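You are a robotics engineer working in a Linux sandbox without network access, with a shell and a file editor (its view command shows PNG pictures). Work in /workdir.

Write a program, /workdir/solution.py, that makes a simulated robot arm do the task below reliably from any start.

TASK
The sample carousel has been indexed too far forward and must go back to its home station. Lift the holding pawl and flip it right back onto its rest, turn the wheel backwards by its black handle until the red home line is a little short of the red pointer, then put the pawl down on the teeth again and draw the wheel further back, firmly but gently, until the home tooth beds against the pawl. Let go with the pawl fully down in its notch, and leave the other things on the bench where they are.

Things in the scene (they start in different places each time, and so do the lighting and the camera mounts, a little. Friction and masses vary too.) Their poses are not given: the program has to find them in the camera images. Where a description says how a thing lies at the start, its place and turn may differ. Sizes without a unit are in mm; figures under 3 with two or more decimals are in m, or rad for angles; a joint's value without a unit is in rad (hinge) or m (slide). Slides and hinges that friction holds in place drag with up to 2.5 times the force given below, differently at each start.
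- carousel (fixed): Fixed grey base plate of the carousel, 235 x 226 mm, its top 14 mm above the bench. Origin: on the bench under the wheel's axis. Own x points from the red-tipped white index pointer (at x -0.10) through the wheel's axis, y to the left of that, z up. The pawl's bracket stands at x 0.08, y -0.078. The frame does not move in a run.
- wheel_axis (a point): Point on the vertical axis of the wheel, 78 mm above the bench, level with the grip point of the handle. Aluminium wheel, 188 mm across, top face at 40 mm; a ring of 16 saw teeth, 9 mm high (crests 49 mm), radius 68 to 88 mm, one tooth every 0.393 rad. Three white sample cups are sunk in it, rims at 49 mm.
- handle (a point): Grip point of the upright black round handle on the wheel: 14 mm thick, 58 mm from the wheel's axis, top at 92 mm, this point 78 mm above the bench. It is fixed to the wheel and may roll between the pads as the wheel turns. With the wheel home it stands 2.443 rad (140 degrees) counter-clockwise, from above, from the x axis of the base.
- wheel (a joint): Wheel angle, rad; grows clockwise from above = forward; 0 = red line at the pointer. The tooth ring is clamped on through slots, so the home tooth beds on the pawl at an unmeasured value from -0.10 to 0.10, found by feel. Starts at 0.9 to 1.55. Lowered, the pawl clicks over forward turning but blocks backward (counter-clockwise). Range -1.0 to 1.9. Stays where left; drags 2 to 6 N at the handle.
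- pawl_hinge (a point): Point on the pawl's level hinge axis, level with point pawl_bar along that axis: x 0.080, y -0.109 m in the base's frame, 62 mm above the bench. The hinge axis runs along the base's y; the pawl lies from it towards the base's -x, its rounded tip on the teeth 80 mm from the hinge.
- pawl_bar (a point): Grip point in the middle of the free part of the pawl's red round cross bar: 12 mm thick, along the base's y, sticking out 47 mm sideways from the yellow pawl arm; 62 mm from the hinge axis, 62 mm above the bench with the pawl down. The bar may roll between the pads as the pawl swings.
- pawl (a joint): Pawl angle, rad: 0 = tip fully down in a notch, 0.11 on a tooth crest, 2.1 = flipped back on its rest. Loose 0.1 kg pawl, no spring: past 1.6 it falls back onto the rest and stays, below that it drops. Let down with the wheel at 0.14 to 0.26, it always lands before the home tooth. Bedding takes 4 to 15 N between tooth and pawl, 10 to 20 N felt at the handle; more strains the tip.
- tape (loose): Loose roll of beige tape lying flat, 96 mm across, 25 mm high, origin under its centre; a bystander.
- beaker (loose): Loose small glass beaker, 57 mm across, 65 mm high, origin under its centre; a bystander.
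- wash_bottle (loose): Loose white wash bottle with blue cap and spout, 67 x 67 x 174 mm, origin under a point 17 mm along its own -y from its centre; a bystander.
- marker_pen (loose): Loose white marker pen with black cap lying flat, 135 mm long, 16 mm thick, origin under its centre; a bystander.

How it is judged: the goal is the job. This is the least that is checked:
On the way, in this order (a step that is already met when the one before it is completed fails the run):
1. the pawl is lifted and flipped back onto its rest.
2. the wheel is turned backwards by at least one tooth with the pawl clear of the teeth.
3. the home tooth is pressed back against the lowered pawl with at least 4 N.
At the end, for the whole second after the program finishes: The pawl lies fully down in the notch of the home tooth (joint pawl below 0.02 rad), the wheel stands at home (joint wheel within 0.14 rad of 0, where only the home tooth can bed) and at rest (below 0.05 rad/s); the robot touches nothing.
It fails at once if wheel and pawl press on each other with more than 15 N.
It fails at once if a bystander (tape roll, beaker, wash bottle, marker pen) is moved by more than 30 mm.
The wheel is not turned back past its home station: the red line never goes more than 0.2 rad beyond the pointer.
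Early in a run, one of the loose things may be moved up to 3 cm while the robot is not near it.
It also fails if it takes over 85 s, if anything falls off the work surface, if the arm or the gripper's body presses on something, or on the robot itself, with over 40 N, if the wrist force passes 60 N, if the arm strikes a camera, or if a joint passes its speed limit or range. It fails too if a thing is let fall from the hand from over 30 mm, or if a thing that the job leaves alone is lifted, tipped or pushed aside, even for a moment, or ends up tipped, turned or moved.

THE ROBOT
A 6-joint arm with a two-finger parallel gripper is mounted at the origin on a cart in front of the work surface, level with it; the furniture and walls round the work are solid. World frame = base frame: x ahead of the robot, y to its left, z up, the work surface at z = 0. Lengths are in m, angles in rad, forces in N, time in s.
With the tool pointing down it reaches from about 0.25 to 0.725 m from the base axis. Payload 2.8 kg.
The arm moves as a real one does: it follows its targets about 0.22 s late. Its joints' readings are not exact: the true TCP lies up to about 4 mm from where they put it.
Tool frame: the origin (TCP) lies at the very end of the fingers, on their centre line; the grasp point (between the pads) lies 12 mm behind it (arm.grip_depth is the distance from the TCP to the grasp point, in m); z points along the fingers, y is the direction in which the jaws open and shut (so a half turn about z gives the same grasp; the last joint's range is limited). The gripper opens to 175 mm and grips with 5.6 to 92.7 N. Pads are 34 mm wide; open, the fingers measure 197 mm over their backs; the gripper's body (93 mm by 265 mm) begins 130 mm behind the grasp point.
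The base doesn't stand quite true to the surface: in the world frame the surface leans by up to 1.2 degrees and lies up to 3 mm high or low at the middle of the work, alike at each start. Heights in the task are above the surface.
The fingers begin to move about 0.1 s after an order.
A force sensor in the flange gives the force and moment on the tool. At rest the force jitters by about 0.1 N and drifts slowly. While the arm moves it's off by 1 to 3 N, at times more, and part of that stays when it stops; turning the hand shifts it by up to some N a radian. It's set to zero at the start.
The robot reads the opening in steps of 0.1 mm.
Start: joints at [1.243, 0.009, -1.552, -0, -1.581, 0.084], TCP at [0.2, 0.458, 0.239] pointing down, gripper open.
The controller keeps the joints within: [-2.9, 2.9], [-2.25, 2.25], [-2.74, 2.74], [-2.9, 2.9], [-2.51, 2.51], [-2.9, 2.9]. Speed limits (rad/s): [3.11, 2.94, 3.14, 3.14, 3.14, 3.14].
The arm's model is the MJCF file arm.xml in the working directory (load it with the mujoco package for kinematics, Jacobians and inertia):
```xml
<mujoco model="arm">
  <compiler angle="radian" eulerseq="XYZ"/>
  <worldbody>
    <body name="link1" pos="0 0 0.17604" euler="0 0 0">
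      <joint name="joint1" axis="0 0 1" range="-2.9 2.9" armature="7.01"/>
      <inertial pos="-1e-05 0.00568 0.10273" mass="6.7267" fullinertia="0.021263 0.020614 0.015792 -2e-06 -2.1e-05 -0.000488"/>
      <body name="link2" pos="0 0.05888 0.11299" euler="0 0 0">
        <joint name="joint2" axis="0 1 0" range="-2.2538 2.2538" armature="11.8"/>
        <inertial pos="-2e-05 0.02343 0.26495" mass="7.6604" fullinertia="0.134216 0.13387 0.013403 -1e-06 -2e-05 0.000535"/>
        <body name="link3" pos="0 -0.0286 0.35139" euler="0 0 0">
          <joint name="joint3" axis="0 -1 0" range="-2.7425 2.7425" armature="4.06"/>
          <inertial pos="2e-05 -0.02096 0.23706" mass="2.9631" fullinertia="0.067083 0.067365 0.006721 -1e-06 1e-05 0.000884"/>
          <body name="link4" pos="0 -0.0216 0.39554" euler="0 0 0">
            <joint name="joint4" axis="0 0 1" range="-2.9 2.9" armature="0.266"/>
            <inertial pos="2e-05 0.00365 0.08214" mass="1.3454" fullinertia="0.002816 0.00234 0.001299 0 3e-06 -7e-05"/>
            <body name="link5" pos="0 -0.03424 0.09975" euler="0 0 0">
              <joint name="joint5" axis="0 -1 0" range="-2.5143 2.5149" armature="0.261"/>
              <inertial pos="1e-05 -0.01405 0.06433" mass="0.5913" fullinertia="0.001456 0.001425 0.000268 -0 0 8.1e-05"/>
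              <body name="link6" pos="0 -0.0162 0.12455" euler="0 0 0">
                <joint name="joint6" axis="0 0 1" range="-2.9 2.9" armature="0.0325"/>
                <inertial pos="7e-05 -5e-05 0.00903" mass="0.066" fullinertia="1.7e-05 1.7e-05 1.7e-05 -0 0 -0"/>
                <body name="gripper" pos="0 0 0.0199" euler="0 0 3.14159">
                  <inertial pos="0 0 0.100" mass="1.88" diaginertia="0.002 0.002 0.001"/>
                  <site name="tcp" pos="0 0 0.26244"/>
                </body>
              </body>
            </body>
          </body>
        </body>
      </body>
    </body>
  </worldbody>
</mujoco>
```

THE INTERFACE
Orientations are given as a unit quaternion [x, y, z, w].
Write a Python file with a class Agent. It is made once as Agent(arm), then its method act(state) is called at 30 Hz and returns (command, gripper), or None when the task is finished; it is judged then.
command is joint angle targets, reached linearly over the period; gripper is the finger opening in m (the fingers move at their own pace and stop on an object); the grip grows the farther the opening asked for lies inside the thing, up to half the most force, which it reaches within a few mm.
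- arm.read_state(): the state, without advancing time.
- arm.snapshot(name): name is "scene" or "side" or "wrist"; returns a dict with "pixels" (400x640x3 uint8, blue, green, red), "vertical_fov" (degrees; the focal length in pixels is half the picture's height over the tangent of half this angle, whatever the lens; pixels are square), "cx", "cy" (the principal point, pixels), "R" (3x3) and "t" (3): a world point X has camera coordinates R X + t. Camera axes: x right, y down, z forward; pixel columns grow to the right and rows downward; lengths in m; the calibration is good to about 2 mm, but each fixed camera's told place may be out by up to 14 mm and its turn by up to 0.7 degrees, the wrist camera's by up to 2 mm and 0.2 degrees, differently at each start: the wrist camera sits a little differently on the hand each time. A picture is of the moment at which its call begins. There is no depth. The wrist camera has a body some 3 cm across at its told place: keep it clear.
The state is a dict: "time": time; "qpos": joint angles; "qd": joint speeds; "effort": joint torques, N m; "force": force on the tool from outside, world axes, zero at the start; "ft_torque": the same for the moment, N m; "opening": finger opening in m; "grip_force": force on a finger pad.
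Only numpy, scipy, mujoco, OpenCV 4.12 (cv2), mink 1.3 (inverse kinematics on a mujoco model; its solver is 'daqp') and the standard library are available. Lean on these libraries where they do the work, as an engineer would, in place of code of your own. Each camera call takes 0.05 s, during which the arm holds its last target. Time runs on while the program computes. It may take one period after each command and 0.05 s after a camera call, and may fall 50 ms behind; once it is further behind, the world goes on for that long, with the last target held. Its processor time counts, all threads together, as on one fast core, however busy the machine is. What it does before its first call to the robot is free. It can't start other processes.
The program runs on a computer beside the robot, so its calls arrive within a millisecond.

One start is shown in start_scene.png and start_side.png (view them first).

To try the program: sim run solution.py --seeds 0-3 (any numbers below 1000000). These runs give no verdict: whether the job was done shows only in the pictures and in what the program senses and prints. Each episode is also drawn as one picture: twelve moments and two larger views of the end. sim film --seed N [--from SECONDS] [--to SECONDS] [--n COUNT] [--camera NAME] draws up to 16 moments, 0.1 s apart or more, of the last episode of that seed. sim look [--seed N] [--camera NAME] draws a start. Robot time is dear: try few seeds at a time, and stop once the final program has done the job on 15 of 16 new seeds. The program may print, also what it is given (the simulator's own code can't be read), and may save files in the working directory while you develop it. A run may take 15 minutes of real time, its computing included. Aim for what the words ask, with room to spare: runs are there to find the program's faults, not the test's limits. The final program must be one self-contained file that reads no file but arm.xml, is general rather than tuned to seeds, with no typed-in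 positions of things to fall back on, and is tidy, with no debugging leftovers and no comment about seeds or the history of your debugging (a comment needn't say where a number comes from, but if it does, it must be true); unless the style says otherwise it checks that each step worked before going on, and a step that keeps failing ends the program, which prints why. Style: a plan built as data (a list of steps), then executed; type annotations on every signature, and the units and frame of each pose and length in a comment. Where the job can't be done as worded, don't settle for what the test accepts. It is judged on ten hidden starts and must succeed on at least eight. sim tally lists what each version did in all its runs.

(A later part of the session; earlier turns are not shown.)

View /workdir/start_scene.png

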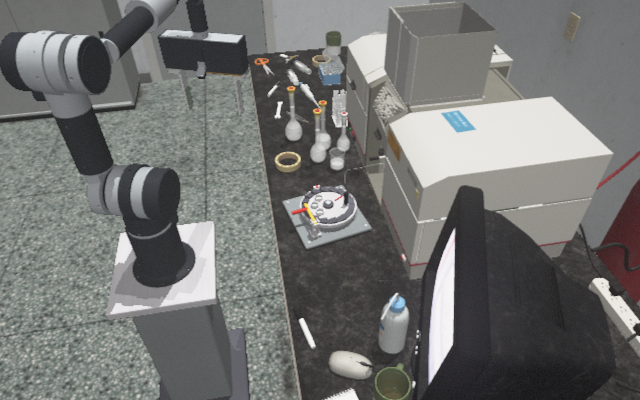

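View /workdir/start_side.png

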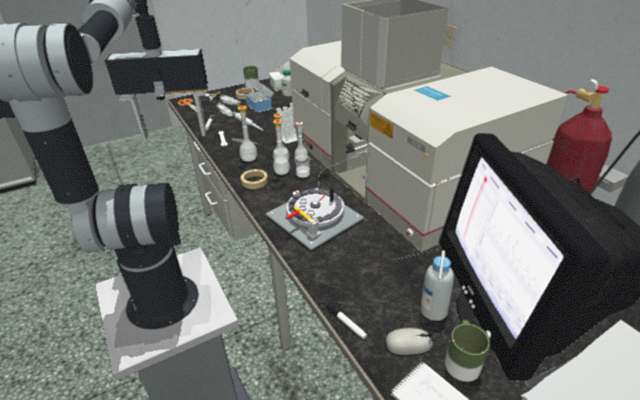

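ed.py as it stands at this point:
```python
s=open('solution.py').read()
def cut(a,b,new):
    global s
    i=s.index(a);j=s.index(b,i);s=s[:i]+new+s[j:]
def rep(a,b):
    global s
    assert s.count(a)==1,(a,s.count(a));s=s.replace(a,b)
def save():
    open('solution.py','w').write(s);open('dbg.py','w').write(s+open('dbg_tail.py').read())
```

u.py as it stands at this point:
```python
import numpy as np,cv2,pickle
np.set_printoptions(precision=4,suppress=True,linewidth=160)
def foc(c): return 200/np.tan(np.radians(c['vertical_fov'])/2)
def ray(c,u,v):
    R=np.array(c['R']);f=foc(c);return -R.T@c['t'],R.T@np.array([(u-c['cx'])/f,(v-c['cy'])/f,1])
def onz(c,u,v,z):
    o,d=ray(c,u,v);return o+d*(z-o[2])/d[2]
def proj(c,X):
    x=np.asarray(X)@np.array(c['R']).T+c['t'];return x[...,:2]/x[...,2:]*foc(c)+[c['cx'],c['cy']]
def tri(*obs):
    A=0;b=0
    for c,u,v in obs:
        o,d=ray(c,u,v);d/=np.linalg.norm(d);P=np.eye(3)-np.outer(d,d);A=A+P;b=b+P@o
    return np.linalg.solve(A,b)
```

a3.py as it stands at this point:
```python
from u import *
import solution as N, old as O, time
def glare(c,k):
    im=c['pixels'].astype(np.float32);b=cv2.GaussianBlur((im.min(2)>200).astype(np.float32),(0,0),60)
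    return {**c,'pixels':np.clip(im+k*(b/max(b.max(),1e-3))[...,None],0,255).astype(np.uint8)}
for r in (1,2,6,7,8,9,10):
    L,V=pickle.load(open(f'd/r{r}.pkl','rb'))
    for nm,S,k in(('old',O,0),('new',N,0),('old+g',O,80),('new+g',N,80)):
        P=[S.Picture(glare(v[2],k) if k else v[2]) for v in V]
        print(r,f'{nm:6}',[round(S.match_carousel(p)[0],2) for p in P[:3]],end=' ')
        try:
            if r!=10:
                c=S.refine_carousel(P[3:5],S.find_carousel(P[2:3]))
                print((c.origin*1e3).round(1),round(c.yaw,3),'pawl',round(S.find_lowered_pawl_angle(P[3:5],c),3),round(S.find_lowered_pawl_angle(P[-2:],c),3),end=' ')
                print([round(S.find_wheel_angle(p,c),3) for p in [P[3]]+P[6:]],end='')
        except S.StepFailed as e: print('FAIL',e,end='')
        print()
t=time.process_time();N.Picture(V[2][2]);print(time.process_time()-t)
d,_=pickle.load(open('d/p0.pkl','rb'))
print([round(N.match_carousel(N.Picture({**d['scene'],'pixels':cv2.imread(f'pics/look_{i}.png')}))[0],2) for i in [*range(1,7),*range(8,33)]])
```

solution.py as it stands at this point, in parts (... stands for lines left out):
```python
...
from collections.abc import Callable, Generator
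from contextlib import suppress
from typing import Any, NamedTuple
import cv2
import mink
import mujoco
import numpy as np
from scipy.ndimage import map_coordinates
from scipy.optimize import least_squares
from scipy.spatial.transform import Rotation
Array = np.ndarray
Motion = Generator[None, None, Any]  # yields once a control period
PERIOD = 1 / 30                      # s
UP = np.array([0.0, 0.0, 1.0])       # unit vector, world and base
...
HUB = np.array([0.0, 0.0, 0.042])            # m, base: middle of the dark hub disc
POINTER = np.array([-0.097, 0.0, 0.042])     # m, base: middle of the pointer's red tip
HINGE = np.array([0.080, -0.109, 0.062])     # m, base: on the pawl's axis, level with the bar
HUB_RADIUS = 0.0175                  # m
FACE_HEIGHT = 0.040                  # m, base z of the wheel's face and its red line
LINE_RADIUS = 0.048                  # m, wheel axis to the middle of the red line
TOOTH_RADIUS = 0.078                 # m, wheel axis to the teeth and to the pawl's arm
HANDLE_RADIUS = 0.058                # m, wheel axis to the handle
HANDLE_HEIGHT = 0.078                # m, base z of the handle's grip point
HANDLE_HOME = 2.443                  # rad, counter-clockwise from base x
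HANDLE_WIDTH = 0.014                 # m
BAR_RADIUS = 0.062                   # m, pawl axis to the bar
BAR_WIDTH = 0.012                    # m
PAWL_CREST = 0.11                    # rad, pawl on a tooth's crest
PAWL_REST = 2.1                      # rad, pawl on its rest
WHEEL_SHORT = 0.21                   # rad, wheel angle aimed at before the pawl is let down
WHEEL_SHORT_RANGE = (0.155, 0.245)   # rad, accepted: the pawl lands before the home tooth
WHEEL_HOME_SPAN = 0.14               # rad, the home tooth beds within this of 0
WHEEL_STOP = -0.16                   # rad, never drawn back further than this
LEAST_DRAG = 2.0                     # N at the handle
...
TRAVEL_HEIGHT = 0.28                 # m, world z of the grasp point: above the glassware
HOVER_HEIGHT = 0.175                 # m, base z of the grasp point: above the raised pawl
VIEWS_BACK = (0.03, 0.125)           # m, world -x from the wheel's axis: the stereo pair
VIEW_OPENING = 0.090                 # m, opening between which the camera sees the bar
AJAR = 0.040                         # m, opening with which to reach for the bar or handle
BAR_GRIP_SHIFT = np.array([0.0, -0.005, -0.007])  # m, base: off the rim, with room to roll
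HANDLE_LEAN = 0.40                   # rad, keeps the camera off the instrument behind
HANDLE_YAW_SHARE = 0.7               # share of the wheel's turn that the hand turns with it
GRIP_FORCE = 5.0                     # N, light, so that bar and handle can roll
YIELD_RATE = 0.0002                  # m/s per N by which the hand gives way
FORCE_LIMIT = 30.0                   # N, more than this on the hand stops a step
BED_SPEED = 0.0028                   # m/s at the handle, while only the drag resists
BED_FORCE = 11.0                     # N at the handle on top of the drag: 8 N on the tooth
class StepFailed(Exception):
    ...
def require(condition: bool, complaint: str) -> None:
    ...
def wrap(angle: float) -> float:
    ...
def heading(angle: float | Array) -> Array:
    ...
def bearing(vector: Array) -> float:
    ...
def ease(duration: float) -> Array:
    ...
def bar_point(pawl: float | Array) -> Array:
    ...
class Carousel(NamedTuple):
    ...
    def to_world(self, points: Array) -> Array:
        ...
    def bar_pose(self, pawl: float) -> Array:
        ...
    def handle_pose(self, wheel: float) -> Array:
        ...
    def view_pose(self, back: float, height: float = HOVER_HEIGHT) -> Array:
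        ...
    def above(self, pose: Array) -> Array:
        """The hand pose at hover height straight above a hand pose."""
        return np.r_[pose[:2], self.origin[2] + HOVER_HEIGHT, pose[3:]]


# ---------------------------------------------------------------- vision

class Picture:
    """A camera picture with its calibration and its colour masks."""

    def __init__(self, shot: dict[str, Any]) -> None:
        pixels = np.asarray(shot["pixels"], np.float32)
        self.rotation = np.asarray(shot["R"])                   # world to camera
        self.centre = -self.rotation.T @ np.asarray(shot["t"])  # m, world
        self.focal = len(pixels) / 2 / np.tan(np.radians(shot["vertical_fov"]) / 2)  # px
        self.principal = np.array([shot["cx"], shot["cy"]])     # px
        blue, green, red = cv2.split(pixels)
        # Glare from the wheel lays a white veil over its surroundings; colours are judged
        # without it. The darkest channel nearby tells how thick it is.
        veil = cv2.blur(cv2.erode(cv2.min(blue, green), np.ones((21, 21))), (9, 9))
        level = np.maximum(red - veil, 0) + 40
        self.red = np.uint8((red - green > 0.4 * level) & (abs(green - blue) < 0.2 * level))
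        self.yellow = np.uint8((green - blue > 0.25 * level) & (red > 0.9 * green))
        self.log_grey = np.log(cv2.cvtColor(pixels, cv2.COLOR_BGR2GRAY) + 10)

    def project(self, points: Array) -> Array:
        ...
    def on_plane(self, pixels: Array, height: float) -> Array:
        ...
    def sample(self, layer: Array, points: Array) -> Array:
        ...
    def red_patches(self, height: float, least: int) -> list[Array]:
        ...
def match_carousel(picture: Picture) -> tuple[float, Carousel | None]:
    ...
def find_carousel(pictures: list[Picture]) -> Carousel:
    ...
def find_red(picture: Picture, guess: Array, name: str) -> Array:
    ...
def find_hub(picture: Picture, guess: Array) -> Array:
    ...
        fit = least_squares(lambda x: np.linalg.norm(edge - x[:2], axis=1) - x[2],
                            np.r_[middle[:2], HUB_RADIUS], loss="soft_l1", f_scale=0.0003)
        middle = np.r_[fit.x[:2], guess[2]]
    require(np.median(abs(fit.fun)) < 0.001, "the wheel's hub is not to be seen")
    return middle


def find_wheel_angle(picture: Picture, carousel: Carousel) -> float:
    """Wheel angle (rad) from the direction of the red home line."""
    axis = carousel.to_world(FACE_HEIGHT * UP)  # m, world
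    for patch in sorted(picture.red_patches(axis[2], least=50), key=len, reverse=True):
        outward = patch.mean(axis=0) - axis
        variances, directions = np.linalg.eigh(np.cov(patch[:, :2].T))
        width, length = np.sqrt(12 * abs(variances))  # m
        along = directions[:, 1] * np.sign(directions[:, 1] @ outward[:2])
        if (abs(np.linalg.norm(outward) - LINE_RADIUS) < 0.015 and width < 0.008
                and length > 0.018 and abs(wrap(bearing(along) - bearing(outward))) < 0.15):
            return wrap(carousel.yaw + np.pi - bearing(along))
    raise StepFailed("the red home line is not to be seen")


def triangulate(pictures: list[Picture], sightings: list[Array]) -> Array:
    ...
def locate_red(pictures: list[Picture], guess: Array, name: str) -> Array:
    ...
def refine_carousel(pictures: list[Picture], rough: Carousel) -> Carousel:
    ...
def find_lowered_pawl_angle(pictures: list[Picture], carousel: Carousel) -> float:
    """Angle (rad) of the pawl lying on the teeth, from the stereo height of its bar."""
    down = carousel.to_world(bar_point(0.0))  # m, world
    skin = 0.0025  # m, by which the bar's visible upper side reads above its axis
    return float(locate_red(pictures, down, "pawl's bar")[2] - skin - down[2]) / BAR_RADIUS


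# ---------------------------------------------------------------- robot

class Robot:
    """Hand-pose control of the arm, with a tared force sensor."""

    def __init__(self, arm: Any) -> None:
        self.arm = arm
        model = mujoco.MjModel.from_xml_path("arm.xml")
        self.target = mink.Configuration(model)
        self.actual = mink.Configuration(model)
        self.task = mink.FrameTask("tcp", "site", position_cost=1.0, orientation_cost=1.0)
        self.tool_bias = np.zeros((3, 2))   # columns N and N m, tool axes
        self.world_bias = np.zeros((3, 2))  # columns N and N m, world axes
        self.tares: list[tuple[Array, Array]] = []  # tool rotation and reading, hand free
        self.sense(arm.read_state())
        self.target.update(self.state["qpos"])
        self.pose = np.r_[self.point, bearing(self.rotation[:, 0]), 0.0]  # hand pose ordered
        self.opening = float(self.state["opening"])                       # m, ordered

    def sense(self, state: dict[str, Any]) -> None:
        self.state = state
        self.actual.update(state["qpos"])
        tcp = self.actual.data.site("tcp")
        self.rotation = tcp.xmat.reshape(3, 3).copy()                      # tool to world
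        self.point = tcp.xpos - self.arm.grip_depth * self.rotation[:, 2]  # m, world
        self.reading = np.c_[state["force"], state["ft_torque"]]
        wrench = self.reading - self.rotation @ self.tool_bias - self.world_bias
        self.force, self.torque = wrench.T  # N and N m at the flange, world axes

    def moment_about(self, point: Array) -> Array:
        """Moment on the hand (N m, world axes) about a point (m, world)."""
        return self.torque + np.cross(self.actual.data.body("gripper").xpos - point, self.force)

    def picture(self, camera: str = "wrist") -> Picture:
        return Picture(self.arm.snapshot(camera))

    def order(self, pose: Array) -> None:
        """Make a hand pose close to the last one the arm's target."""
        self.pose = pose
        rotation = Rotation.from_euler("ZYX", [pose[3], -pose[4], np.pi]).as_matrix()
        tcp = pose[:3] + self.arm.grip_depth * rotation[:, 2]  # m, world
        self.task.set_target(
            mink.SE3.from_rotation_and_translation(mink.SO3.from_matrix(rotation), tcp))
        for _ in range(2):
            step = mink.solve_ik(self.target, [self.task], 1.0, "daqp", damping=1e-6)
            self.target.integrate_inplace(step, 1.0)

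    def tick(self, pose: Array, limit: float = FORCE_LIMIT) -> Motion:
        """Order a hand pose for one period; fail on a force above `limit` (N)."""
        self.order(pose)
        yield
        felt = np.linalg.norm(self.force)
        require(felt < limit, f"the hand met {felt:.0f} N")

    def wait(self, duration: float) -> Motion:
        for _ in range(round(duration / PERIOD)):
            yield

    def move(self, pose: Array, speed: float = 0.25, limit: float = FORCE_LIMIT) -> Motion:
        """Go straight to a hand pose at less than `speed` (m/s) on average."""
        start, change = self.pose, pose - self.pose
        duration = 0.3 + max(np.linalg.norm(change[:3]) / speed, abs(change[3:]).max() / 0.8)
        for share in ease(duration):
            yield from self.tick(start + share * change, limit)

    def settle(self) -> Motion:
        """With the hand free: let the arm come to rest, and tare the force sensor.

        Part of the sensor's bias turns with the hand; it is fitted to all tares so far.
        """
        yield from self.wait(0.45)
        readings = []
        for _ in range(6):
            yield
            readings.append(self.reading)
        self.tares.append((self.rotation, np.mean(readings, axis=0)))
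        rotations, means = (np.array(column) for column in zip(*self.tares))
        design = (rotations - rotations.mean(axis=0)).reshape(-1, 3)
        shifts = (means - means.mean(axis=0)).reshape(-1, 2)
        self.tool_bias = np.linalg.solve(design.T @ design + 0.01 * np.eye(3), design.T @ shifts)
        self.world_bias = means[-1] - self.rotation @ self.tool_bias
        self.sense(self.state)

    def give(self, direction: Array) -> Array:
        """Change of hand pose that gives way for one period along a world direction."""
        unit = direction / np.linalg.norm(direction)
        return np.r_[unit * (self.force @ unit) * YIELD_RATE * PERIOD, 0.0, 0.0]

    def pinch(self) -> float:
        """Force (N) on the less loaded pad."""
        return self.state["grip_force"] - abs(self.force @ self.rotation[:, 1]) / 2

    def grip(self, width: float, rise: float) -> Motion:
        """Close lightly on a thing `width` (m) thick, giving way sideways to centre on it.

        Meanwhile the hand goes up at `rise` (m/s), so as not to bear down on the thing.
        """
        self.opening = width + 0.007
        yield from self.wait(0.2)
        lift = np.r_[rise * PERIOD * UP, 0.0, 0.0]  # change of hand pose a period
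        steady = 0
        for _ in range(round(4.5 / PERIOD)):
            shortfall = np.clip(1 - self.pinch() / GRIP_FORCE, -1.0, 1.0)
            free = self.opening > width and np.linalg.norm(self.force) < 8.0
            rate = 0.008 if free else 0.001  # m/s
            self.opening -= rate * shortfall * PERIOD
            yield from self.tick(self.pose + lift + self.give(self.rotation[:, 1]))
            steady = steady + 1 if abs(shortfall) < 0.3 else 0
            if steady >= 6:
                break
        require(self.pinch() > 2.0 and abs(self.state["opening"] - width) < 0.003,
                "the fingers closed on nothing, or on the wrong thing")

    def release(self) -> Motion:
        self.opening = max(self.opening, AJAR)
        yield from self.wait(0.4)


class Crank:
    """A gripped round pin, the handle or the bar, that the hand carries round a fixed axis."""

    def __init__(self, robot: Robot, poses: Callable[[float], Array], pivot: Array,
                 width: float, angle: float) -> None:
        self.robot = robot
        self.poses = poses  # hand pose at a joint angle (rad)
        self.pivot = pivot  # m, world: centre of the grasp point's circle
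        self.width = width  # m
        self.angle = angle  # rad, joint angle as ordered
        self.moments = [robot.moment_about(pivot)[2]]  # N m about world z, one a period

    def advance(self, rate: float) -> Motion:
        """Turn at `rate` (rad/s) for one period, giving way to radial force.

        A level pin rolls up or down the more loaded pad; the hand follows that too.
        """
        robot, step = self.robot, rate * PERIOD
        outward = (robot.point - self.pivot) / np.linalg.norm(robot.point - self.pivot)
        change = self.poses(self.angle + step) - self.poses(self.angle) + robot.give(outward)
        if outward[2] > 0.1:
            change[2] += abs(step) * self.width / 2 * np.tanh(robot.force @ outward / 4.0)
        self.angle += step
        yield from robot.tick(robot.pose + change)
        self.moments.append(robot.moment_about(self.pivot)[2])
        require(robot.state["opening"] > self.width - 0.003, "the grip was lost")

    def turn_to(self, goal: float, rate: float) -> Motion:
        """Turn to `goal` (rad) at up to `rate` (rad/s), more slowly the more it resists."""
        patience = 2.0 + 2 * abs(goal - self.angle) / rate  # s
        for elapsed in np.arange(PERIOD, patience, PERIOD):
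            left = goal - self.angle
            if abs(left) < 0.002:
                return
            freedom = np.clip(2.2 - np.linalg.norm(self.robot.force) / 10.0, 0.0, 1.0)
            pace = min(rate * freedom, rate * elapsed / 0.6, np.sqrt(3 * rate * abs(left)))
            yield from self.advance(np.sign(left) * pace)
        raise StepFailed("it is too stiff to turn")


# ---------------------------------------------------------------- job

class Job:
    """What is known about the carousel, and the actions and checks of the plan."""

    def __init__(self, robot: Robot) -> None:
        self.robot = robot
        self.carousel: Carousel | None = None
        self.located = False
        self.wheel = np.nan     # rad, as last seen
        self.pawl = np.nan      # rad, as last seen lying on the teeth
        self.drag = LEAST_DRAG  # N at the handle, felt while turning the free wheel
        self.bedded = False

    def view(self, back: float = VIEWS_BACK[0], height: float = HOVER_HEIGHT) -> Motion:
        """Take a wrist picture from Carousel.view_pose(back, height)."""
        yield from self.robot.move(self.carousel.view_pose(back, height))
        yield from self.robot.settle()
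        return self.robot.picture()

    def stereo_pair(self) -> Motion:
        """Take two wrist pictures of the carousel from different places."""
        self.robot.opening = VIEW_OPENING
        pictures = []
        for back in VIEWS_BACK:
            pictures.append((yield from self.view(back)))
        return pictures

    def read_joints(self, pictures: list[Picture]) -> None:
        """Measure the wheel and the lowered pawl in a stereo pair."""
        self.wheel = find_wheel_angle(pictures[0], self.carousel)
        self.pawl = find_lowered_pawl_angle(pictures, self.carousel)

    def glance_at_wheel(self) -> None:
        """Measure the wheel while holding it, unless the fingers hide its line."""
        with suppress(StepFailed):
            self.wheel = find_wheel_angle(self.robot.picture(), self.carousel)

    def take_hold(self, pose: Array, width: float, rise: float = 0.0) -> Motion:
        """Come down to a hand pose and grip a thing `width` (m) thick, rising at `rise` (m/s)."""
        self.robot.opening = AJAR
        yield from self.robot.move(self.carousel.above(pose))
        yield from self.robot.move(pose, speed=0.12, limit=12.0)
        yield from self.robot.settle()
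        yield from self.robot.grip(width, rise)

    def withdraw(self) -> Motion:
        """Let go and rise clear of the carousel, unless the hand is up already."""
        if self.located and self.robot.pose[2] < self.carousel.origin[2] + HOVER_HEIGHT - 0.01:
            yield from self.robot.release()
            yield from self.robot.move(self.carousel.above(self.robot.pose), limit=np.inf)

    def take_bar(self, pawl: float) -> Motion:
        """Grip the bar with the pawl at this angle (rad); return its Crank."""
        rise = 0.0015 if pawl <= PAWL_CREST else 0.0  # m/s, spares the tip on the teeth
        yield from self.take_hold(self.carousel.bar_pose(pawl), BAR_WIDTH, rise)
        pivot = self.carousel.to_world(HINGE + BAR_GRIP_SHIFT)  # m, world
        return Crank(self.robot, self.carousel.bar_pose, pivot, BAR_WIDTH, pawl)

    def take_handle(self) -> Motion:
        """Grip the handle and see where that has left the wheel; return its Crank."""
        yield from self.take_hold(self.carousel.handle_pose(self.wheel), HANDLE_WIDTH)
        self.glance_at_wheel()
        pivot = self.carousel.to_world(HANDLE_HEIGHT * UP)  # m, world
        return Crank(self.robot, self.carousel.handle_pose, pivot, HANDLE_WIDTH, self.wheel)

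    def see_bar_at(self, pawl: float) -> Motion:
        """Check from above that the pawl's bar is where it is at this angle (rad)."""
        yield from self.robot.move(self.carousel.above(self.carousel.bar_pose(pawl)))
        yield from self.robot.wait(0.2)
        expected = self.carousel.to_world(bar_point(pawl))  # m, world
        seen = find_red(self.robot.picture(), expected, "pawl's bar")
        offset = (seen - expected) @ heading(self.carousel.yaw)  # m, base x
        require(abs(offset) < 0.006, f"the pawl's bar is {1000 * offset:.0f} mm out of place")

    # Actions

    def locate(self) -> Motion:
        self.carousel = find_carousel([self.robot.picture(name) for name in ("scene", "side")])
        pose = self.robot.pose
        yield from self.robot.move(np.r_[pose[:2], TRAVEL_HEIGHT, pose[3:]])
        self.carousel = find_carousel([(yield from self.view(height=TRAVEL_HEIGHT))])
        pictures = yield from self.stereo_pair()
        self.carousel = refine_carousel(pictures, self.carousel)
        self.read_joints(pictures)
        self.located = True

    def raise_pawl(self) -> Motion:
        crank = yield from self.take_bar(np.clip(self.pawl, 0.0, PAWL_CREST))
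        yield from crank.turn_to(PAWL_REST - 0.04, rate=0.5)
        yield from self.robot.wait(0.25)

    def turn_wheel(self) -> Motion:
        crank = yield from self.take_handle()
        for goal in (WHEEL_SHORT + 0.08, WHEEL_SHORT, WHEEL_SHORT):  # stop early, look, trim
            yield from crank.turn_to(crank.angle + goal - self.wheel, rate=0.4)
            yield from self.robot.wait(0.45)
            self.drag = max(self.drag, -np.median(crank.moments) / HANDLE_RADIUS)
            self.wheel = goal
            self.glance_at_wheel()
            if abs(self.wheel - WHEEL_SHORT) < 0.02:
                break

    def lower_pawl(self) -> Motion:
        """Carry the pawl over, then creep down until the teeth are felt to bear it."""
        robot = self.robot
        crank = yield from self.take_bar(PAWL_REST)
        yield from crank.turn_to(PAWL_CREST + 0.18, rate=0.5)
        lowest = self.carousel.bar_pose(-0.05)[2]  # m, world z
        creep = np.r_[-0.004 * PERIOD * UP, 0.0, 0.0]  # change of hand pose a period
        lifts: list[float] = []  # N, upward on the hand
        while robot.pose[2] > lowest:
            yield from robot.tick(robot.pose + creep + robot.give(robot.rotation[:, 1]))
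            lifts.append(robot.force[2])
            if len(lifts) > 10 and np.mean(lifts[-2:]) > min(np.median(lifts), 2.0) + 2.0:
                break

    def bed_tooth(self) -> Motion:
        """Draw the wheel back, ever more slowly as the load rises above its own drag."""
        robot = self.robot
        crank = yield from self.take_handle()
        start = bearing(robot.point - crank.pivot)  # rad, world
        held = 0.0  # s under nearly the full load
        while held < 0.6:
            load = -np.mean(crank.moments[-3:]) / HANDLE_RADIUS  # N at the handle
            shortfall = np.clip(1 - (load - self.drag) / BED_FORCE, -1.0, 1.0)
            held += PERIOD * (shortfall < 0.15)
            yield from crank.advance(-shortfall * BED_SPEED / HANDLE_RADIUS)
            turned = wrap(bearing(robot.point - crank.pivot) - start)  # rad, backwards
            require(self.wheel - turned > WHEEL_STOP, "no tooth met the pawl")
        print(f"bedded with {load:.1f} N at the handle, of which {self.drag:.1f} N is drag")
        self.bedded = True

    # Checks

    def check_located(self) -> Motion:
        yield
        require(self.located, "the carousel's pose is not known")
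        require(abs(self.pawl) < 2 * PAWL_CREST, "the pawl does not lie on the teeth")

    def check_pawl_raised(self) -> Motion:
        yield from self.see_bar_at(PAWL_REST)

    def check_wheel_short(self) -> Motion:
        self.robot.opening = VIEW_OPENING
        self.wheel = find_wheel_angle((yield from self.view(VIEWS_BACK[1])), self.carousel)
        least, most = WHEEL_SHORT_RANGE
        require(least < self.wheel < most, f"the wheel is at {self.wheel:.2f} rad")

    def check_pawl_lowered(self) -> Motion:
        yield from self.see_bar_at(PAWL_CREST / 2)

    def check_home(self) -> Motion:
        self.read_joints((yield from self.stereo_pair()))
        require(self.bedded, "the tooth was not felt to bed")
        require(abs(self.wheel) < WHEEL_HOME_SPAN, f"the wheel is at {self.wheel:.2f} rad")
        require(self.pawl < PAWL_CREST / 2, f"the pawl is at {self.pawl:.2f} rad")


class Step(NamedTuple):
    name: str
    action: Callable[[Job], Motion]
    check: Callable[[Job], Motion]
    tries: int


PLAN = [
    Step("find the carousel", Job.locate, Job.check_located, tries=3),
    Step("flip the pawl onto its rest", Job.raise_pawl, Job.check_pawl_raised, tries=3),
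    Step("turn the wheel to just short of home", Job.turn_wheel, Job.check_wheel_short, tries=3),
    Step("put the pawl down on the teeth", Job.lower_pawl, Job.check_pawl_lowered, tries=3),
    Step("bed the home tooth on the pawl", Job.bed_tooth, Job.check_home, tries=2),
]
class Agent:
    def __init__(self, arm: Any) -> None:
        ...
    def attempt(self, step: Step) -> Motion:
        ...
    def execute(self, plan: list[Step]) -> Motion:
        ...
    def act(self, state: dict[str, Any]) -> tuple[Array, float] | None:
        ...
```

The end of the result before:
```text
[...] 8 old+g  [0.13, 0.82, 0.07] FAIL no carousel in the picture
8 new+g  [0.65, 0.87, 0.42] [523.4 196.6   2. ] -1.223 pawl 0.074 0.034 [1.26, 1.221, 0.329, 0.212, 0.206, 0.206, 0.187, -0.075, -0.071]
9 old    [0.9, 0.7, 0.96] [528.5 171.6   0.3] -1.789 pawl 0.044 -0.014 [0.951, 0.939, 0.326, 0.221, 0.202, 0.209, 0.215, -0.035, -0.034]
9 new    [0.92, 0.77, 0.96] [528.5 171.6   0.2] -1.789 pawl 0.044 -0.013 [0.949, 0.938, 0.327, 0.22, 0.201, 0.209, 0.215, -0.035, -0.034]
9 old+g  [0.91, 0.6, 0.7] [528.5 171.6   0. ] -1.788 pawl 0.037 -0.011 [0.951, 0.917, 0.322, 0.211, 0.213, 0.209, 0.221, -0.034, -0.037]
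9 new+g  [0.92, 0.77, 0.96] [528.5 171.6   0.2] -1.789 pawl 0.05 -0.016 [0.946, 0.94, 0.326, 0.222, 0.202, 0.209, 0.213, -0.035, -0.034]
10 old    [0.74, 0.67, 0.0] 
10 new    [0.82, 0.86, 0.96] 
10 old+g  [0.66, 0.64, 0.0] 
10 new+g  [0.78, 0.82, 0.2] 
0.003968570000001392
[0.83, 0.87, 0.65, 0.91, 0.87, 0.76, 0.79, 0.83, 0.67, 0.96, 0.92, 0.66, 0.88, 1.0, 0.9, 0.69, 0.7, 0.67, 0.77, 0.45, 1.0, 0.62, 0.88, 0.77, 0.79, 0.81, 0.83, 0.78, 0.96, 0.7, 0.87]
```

```bash
cd /workdir; python - <<'E'
from ed import *
rep('skin = 0.0025 ','skin = 0.0033 ')
save()
E
diff old.py solution.py; F="drawn\|find the carousel: done\|rest: done\|teeth: done\|printed"; sim run solution.py --seeds 1015 | grep -v "$F"; sim run solution.py --seeds 2000-2005 | grep -v "$F"; sim tally | tail -1
```

```text
150,152c150,155
<         level = red + 15
<         self.red = ((red - green > 0.4 * level) & (abs(green - blue) < 0.2 * level)).astype(np.uint8)
<         self.yellow = ((green - blue > 0.3 * level) & (red > green)).astype(np.uint8)
---
>         # Glare from the wheel lays a white veil over its surroundings; colours are judged
>         # without it. The darkest channel nearby tells how thick it is.
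>         veil = cv2.blur(cv2.erode(cv2.min(blue, green), np.ones((21, 21))), (9, 9))
>         level = np.maximum(red - veil, 0) + 40
>         self.red = np.uint8((red - green > 0.4 * level) & (abs(green - blue) < 0.2 * level))
>         self.yellow = np.uint8((green - blue > 0.25 * level) & (red > 0.9 * green))
286c289
<     skin = 0.0025  # m, by which the bar's visible upper side reads above its axis
---
>     skin = 0.0033  # m, by which the bar's visible upper side reads above its axis
seed 1015: ran (60.6 s)
  peaks (forces smoothed over 0.04 s; joint_speed as a share of its limit): {'wrist_N': 14.58, 'joint_speed': 0.36}
    turn the wheel to just short of home: done at 28 s, wheel at 0.207 rad
    bedded with 14.3 N at the handle, of which 4.4 N is drag
    bed the home tooth on the pawl: done at 59 s, wheel at -0.080 rad
    Finished, with the pawl seen at 0.00 rad.
1 run
seed 2000: ran (76.28 s)
  peaks (forces smoothed over 0.04 s; joint_speed as a share of its limit): {'wrist_N': 16.93, 'joint_speed': 0.34}
    turn the wheel to just short of home: done at 29 s, wheel at 0.181 rad
    bedded with 12.6 N at the handle, of which 2.2 N is drag
    bed the home tooth on the pawl: check failed, the red home line is not to be seen
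    bedded with 12.5 N at the handle, of which 2.2 N is drag
    bed the home tooth on the pawl: check failed, the red home line is not to be seen
    Giving up: could not bed the home tooth on the pawl in 2 tries.
seed 2001: ran (61.2 s)
  peaks (forces smoothed over 0.04 s; joint_speed as a share of its limit): {'wrist_N': 16.49, 'joint_speed': 0.37}
    turn the wheel to just short of home: done at 31 s, wheel at 0.198 rad
    bedded with 14.9 N at the handle, of which 5.0 N is drag
    bed the home tooth on the pawl: done at 60 s, wheel at -0.033 rad
    Finished, with the pawl seen at -0.01 rad.
seed 2002: ran (60.73 s)
  peaks (forces smoothed over 0.04 s; joint_speed as a share of its limit): {'wrist_N': 17.3, 'joint_speed': 0.4}
    turn the wheel to just short of home: done at 30 s, wheel at 0.188 rad
    bedded with 13.5 N at the handle, of which 3.4 N is drag
    bed the home tooth on the pawl: done at 59 s, wheel at -0.071 rad
    Finished, with the pawl seen at 0.00 rad.
seed 2003: ran (61.47 s)
  peaks (forces smoothed over 0.04 s; joint_speed as a share of its limit): {'wrist_N': 16.46, 'joint_speed': 0.46}
    turn the wheel to just short of home: done at 31 s, wheel at 0.200 rad
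    bedded with 15.0 N at the handle, of which 5.2 N is drag
    bed the home tooth on the pawl: done at 60 s, wheel at -0.073 rad
    Finished, with the pawl seen at -0.02 rad.
seed 2004: ran (61.63 s)
  peaks (forces smoothed over 0.04 s; joint_speed as a share of its limit): {'wrist_N': 17.98, 'joint_speed': 0.37}
    turn the wheel to just short of home: done at 30 s, wheel at 0.197 rad
    bedded with 12.3 N at the handle, of which 2.4 N is drag
    bed the home tooth on the pawl: done at 60 s, wheel at -0.096 rad
    Finished, with the pawl seen at -0.03 rad.
seed 2005: ran (59.27 s)
  peaks (forces smoothed over 0.04 s; joint_speed as a share of its limit): {'wrist_N': 15.78, 'joint_speed': 0.35}
    turn the wheel to just short of home: done at 29 s, wheel at 0.194 rad
    bedded with 13.1 N at the handle, of which 3.1 N is drag
    bed the home tooth on the pawl: done at 58 s, wheel at 0.015 rad
    Finished, with the pawl seen at -0.02 rad.
6 run
version 10, solution.py as it stands: 7 runs, on seeds 1015,2000-2005; peak wrist force 18 N, highest fall 0 mm, largest shift of a thing to be left alone 2 mm
```

```bash
cd /workdir; sed -i 's/Job.check_home, tries=2/Job.check_home, tries=1/' dbg.py; sim run dbg.py --seeds 2000 | tail -5; python - <<'E'
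from u import *
import solution as S
L,V=pickle.load(open('d/r11.pkl','rb'));out=[];C=S.Carousel(*L[-1]['c'])
for t,n,c in V[-3:]:
    p=S.Picture(c);im=c['pixels'];o=im.copy();o[p.red>0]=(255,0,255);o[p.yellow>0]=(0,255,0);out.append(cv2.resize(np.vstack([im[:320,190:450],o[:320,190:450]]),None,fx=2.3,fy=2.3))
    for q in p.red_patches(C.origin[2]+.04,5): print(t,len(q),q.mean(0)-C.origin,np.sqrt(12*abs(np.linalg.eigvalsh(np.cov(q[:,:2].T)))))
c=V[-2][2];u,v=proj(c,C.to_world(np.array([-.048,0,.04]))).astype(int);print(c['pixels'][v-8:v+9,u].T)
cv2.imwrite('m.png',np.hstack(out))
E
```

View /workdir/m.png

```text
    bed the home tooth on the pawl: check failed, the red home line is not to be seen
    Giving up: could not bed the home tooth on the pawl in 1 tries.
    log 11 Carousel(origin=array([0.54847356, 0.06778496, 0.00350601]), yaw=-1.480714110799515) 0.03783667884239458
seed 2000 drawn, picture: /workdir/pics/film_37_2000.png
1 run
46.95 1038 [ 0.1649 -0.0723  0.04  ] [0.0053 0.1321]
46.95 58 [0.0084 0.0908 0.04  ] [0.0055 0.0064]
46.95 107 [-0.0091  0.0978  0.04  ] [0.0059 0.0101]
46.95 233 [0.0048 0.0523 0.04  ] [0.0047 0.0272]
57.1333 127 [ 0.1405 -0.235   0.04  ] [0.0062 0.0152]
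57.1333 89 [-0.0101  0.0953  0.04  ] [0.0065 0.0167]
57.1333 32 [-0.0082  0.0612  0.04  ] [0.0037 0.0087]
57.1333 547 [-0.1138 -0.0285  0.04  ] [0.0123 0.053 ]
58.5167 205 [-0.0067  0.0472  0.04  ] [0.0047 0.0358]
58.5167 71 [-0.0087  0.0977  0.04  ] [0.0061 0.0097]
58.5167 32 [-0.0131  0.0893  0.04  ] [0.0044 0.0061]
58.5167 647 [-0.107  -0.0289  0.04  ] [0.012  0.0531]
[[247 248 248 248 249 236 172 176 161 135 134 131 128 138 159 166 163]
 [250 250 250 250 252 241 181 184 168 142 142 139 135 145 166 173 171]
 [253 253 253 253 254 248 196 198 190 179 180 177 175 178 184 186 184]]
```

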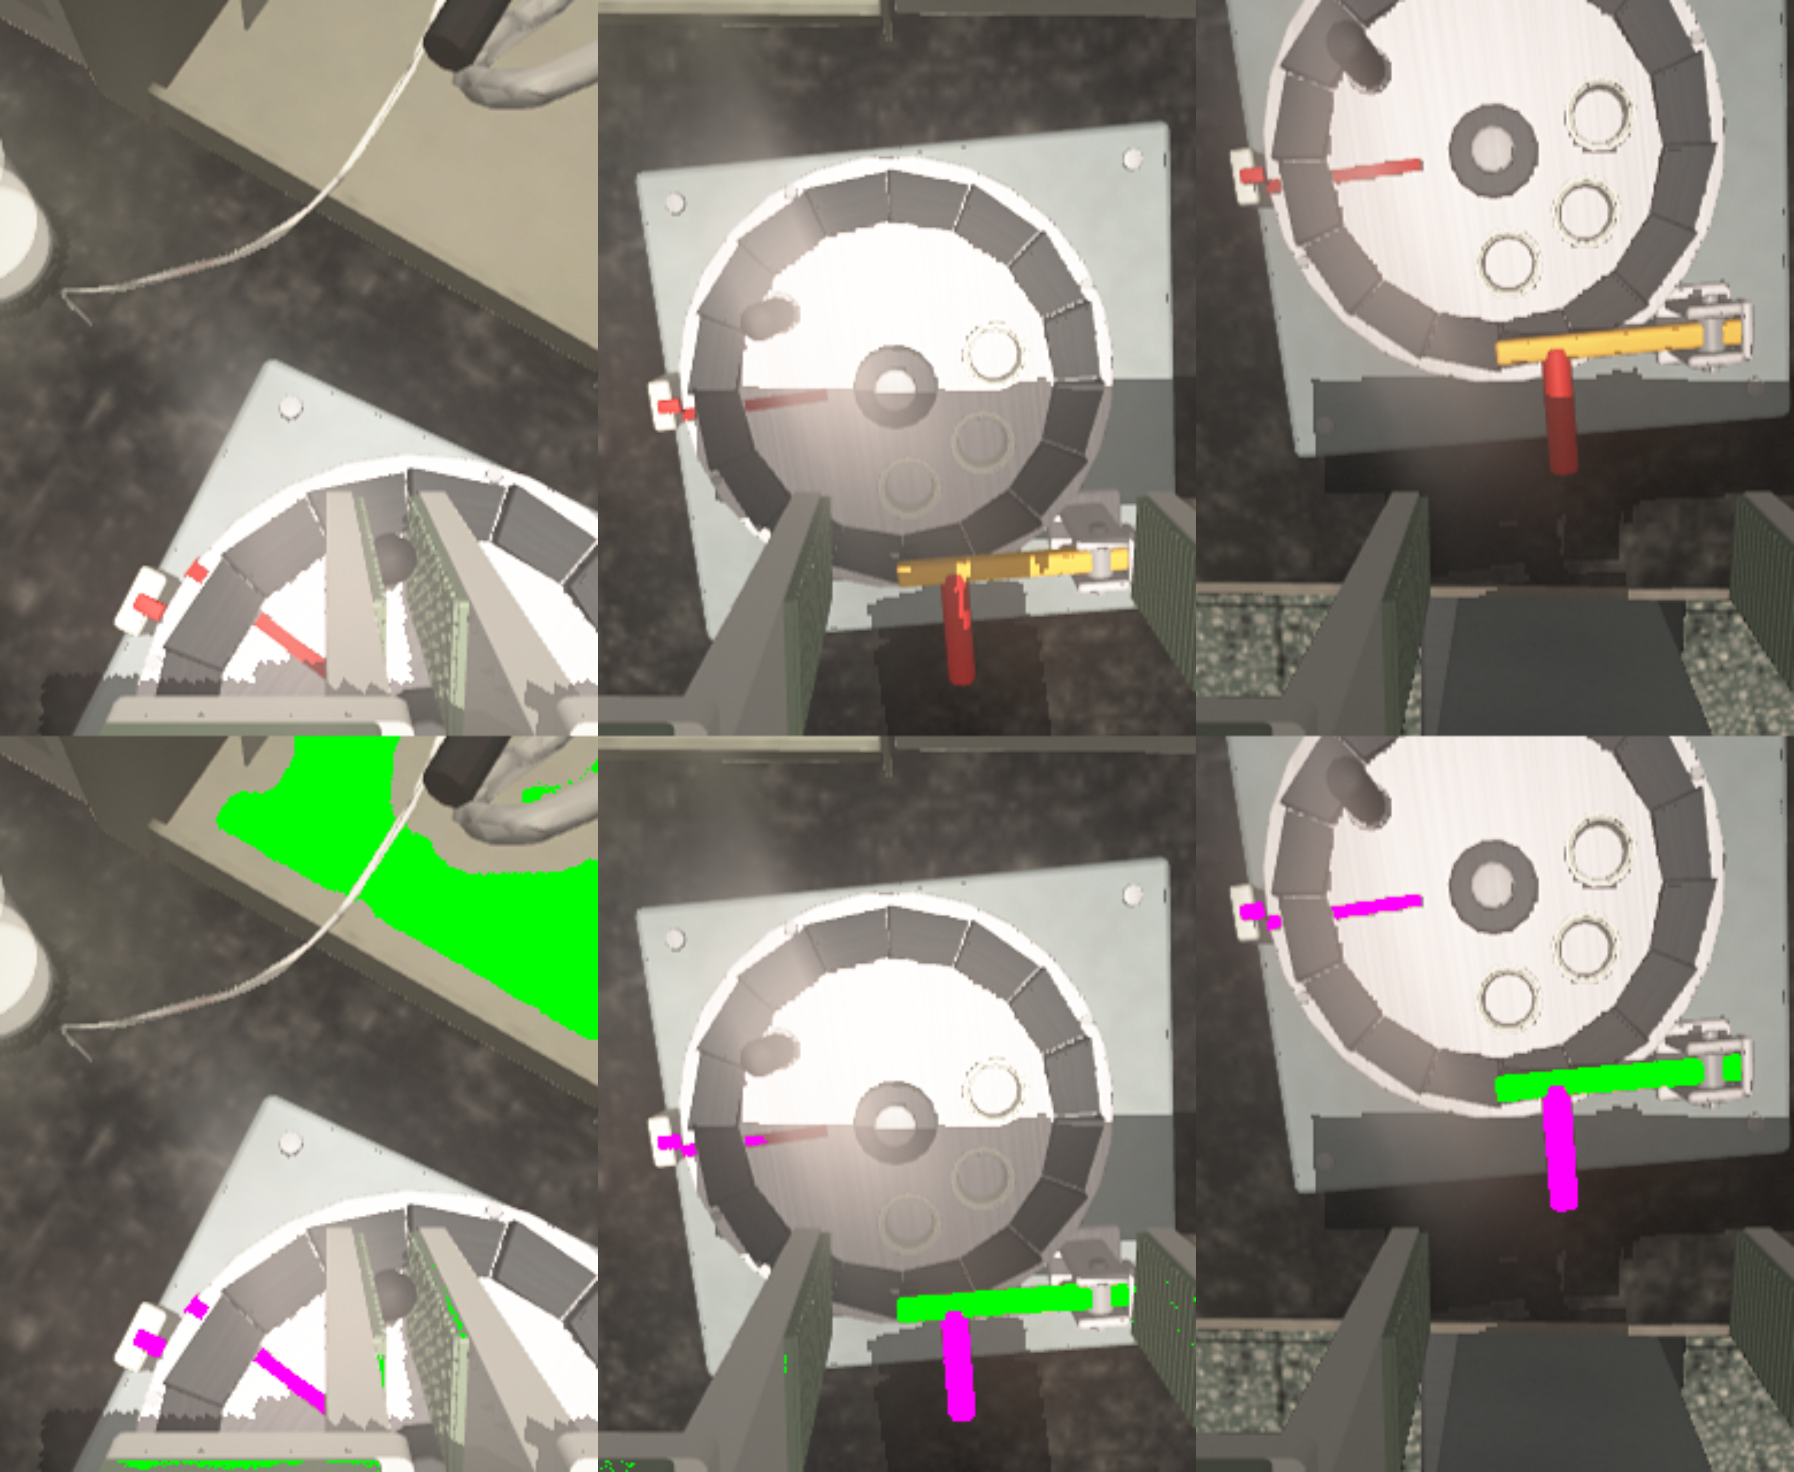

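```bash
cd /workdir; cp solution.py old.py; python - <<'E'
from ed import *
cut('        # Glare from the wheel','        self.log_grey','''        self.red = np.uint8(stands_out(red - green) & (abs(green - blue) < 0.5 * (red - green)))
        self.yellow = np.uint8(stands_out(green - blue) & (red > 0.9 * green))
''')
rep('''class Picture:''','''def stands_out(tint: Array) -> Array:
    """Mask of the small patches where a colour difference rises above its surroundings.

    Each patch is cut at half its own height, so shade and glare do not move its edges.
    """
    shifted = np.uint8(np.clip(tint + 40, 0, 255))
    excess = cv2.subtract(shifted, cv2.medianBlur(shifted, 51))
    return (excess > 12) & (excess > cv2.dilate(excess, np.ones((3, 3))) / 2)


class Picture:''')
cut('def find_wheel_angle','        outward = patch','''def find_wheel_angle(pictures: list[Picture], carousel: Carousel) -> float:
    """Wheel angle (rad) from the direction of the red home line, where it shows best."""
    axis = carousel.to_world(FACE_HEIGHT * UP)  # m, world
    patches = [patch for picture in pictures for patch in picture.red_patches(axis[2], least=50)]
    for patch in sorted(patches, key=len, reverse=True):
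''')
rep('find_wheel_angle(pictures[0],','find_wheel_angle(pictures,')
rep('find_wheel_angle(self.robot.picture(),','find_wheel_angle([self.robot.picture()],')
rep('''        self.robot.opening = VIEW_OPENING
        self.wheel = find_wheel_angle((yield from self.view(VIEWS_BACK[1])),''','''        self.wheel = find_wheel_angle((yield from self.stereo_pair()),''')
save()
E
cat > a3.py <<'E'
from u import *
import solution as N, old as O, time
def glare(c,k):
    im=c['pixels'].astype(np.float32)
    if k==1:
        b=cv2.GaussianBlur((im.min(2)>200).astype(np.float32),(0,0),60);im=im+80*(b/max(b.max(),1e-3))[...,None]
    if k==2: im=(im*.5+90)*[.92,.92,1.03]+np.random.randn(*im.shape)*2
    return {**c,'pixels':np.clip(im,0,255).astype(np.uint8)}
for r in (1,2,6,7,8,9,10,11):
    L,V=pickle.load(open(f'd/r{r}.pkl','rb'))
    for nm,S,k in(('old',O,0),('new',N,0),('glare',N,1),('haze',N,2)):
        P=[S.Picture(glare(v[2],k)) for v in V]
        print(r,f'{nm:6}',[round(S.match_carousel(p)[0],2) for p in P[:3]],end=' ')
        try:
            if r!=10:
                c=S.refine_carousel(P[3:5],S.find_carousel(P[2:3]))
                print((c.origin*1e3).round(1),round(c.yaw,3),'pawl',round(S.find_lowered_pawl_angle(P[3:5],c),3),round(S.find_lowered_pawl_angle(P[-2:],c),3),end=' ')
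                print([round(float((S.find_red(p,e:=c.to_world(S.bar_point(a)),'bar')-e)@S.heading(c.yaw))*1e3,1) for p,a in((P[5],2.1),(P[-4],.055))],end=' ')
                print([round(S.find_wheel_angle([p] if S is N else p,c),3) for p in P[3:5]+P[6:]],end='')
        except S.StepFailed as e: print('FAIL',e,end='')
        print()
t=time.process_time();p=N.Picture(V[1][2]);print(time.process_time()-t);N.match_carousel(p);print(time.process_time()-t)
d,_=pickle.load(open('d/p0.pkl','rb'))
for i in [*range(1,7),*range(8,33)]:
    c={**d['scene'],'pixels':cv2.imread(f'pics/look_{i}.png')};a=N.match_carousel(N.Picture(c));b=O.match_carousel(O.Picture(c));print(f'{a[0]:.2f}/{np.linalg.norm(a[1].origin-b[1].origin)*1e3:.0f}',end=' ')
E
python a3.py
```

```text
1 old    [0.83, 0.81, 0.83] [533.9   8.6   3.8] -1.557 pawl 0.057 0.028 [-0.2, -0.0] [1.409, 1.407, 1.41, 0.302, 0.208, 0.198, 0.201, 0.206, 0.085, 0.078]
1 new    [0.83, 0.71, 0.83] [533.9   8.6   4.4] -1.556 pawl 0.022 -0.017 [-0.5, -0.3] [1.41, 1.41, 1.407, 0.304, 0.212, 0.199, 0.201, 0.209, 0.086, 0.077]
1 glare  [0.83, 0.71, 0.33] [533.9   8.6   4. ] -1.557 pawl 0.029 -0.01 [-0.3, -0.1] [1.412, 1.406, 1.407, 0.298, 0.212, 0.198, 0.203, 0.208, 0.089, 0.076]
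1 haze   [0.33, 0.31, 0.54] [533.9   8.6   4.3] -1.556 pawl 0.019 -0.004 [-0.4, -0.2] [1.41, 1.407, 1.411, 0.303, 0.21, 0.197, 0.2, 0.21, 0.019, 0.08]
2 old    [0.99, 0.96, 1.0] [507.2 -40.7   4.6] -1.165 pawl 0.02 -0.009 [-0.3, -0.0] [1.305, 1.305, 1.304, 0.316, 0.205, 0.199, 0.192, 0.21, 0.005, 0.009]
2 new    [0.97, 0.95, 0.96] [507.2 -40.7   4.9] -1.165 pawl 0.028 -0.005 [-0.5, -0.0] [1.304, 1.303, 1.304, 0.317, 0.207, 0.196, 0.194, 0.208, 0.0, 0.007]
2 glare  [0.93, 0.91, 0.71] [507.2 -40.7   4.7] -1.165 pawl 0.034 0.001 [-0.4, 0.1] [1.305, 1.304, 1.305, 0.317, 0.207, 0.196, 0.195, 0.208, 0.002, 0.007]
2 haze   [0.27, 0.47, 0.41] [507.2 -40.7   4.7] -1.166 pawl 0.035 -0.007 [-0.4, 0.0] [1.301, 1.304, 1.305, 0.317, 0.202, 0.198, 0.19, 0.205, -0.005, 0.005]
6 old    [0.74, 0.92, 1.0] [552.1 -81.    7. ] -1.479 pawl 0.065 -0.029 [-0.8, -0.2] [1.046, 1.043, 1.044, 0.314, 0.209, 0.194, 0.199, 0.215, -0.023, -0.023]
6 new    [0.78, 0.92, 1.0] [552.1 -81.    6.7] -1.48 pawl 0.07 -0.012 [-0.6, -0.1] [1.047, 1.042, 1.043, 0.312, 0.21, 0.192, 0.194, 0.211, -0.024, -0.025]
6 glare  [0.77, 0.88, 0.96] [552.1 -81.    6.7] -1.48 pawl 0.071 -0.011 [-0.6, -0.1] [1.045, 1.043, 1.04, 0.312, 0.206, 0.196, 0.198, 0.205, -0.021, -0.024]
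6 haze   [0.53, 0.4, 0.96] [552.  -81.    6.7] -1.48 pawl 0.066 -0.006 [-0.5, 0.0] [1.044, 1.041, 1.041, 0.312, 0.209, 0.191, 0.192, 0.209, -0.027, -0.028]
7 old    [0.58, 0.94, 0.92] [527.  189.6   0.4] -1.213 pawl 0.095 0.013 [-0.7, -0.3] [1.109, 1.108, 1.096, 0.313, 0.199, 0.181, 0.181, 0.197, 0.043, 0.041]
7 new    [0.55, 0.9, 0.92] [527.  189.6   0.8] -1.214 pawl 0.064 -0.008 [-0.6, -0.1] [1.11, 1.104, 1.097, 0.312, 0.197, 0.182, 0.18, 0.196, 0.047, 0.038]
7 glare  [0.58, 0.9, 0.79] [527.  189.6   0.8] -1.214 pawl 0.066 -0.007 [-0.6, -0.2] [1.11, 1.108, 1.097, 0.312, 0.197, 0.18, 0.178, 0.196, 0.047, 0.038]
7 haze   [0.34, 0.43, 0.46] [527.  189.6   0.6] -1.214 pawl 0.074 -0.009 [-0.6, -0.2] [1.107, 1.105, 1.095, 0.311, 0.2, 0.184, 0.18, 0.203, 0.044, 0.035]
8 old    [0.73, 0.87, 0.96] [523.5 196.6   1.9] -1.223 pawl 0.063 0.019 [-0.5, 0.1] [1.264, 1.265, 1.219, 0.329, 0.212, 0.197, 0.204, 0.187, -0.075, -0.075]
8 new    [0.74, 0.52, 0.96] [523.5 196.6   1.5] -1.223 pawl 0.039 -0.003 [-0.4, 0.3] [1.263, 1.266, 1.219, 0.325, 0.208, 0.197, 0.202, 0.19, -0.073, -0.075]
8 glare  [0.7, 0.49, 0.42] [523.5 196.6   1.8] -1.224 pawl 0.038 -0.008 [-0.4, 0.3] [1.261, 1.255, 1.22, 0.325, 0.207, 0.198, 0.205, 0.19, -0.074, -0.075]
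8 haze   [0.28, 0.24, 0.12] FAIL no carousel in the picture
9 old    [0.92, 0.77, 0.96] [528.5 171.6   0.2] -1.789 pawl 0.032 -0.026 [-0.1, 0.4] [0.949, 0.946, 0.938, 0.327, 0.22, 0.201, 0.209, 0.215, -0.035, -0.034]
9 new    [0.96, 0.63, 0.96] [528.5 171.6   0.4] -1.789 pawl 0.028 -0.029 [-0.2, 0.4] [0.948, 0.948, 0.933, 0.328, 0.215, 0.205, 0.207, 0.211, -0.035, -0.034]
9 glare  [0.92, 0.63, 0.96] [528.5 171.6   0.1] -1.789 pawl 0.032 -0.025 [-0.1, 0.4] [0.949, 0.946, 0.933, 0.328, 0.216, 0.204, 0.207, 0.208, -0.035, -0.036]
9 haze   [0.62, 0.35, 0.88] [528.5 171.6   0.4] -1.789 pawl 0.02 -0.041 [-0.2, 0.4] [0.949, 0.951, 0.934, 0.325, 0.214, 0.204, 0.206, 0.212, -0.033, -0.038]
10 old    [0.82, 0.86, 0.96] 
10 new    [0.82, 0.63, 0.96] 
10 glare  [0.77, 0.63, 0.22] 
10 haze   [0.48, 0.37, 0.11] 
11 old    [0.73, 0.87, 0.78] [548.5  67.8   3.5] -1.481 pawl 0.038 -0.015 [-0.5, 0.0] FAIL the red home line is not to be seen
11 new    [0.76, 0.79, 0.69] [548.5  67.8   3.6] -1.481 pawl 0.045 0.004 [-0.5, 0.0] [1.307, 1.301, 1.268, 0.295, 0.162, 0.185, 0.183, 0.157, -0.047, -0.046]
11 glare  [0.76, 0.79, 0.25] [548.4  67.7   3.8] -1.481 pawl 0.041 -0.003 [-0.5, 0.0] [1.3, 1.301, 1.288, 0.327, 0.199, 0.177, 0.182, 0.201, -0.045, -0.051]
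11 haze   [0.25, 0.35, 0.05] FAIL no carousel in the picture
0.011241489999999743
0.022378019999999665
0.83/1 0.87/1 0.64/0 0.90/1 0.82/1 0.61/1 0.79/1 0.84/1 0.58/2 0.92/2 0.92/0 0.64/0 0.87/1 0.96/1 0.84/3 0.70/1 0.68/0 0.74/2 0.76/0 0.44/1 1.00/0 0.69/2 0.84/1 0.82/1 0.67/1 0.71/1 0.83/0 0.81/1 0.96/2 0.72/1 0.91/2
```

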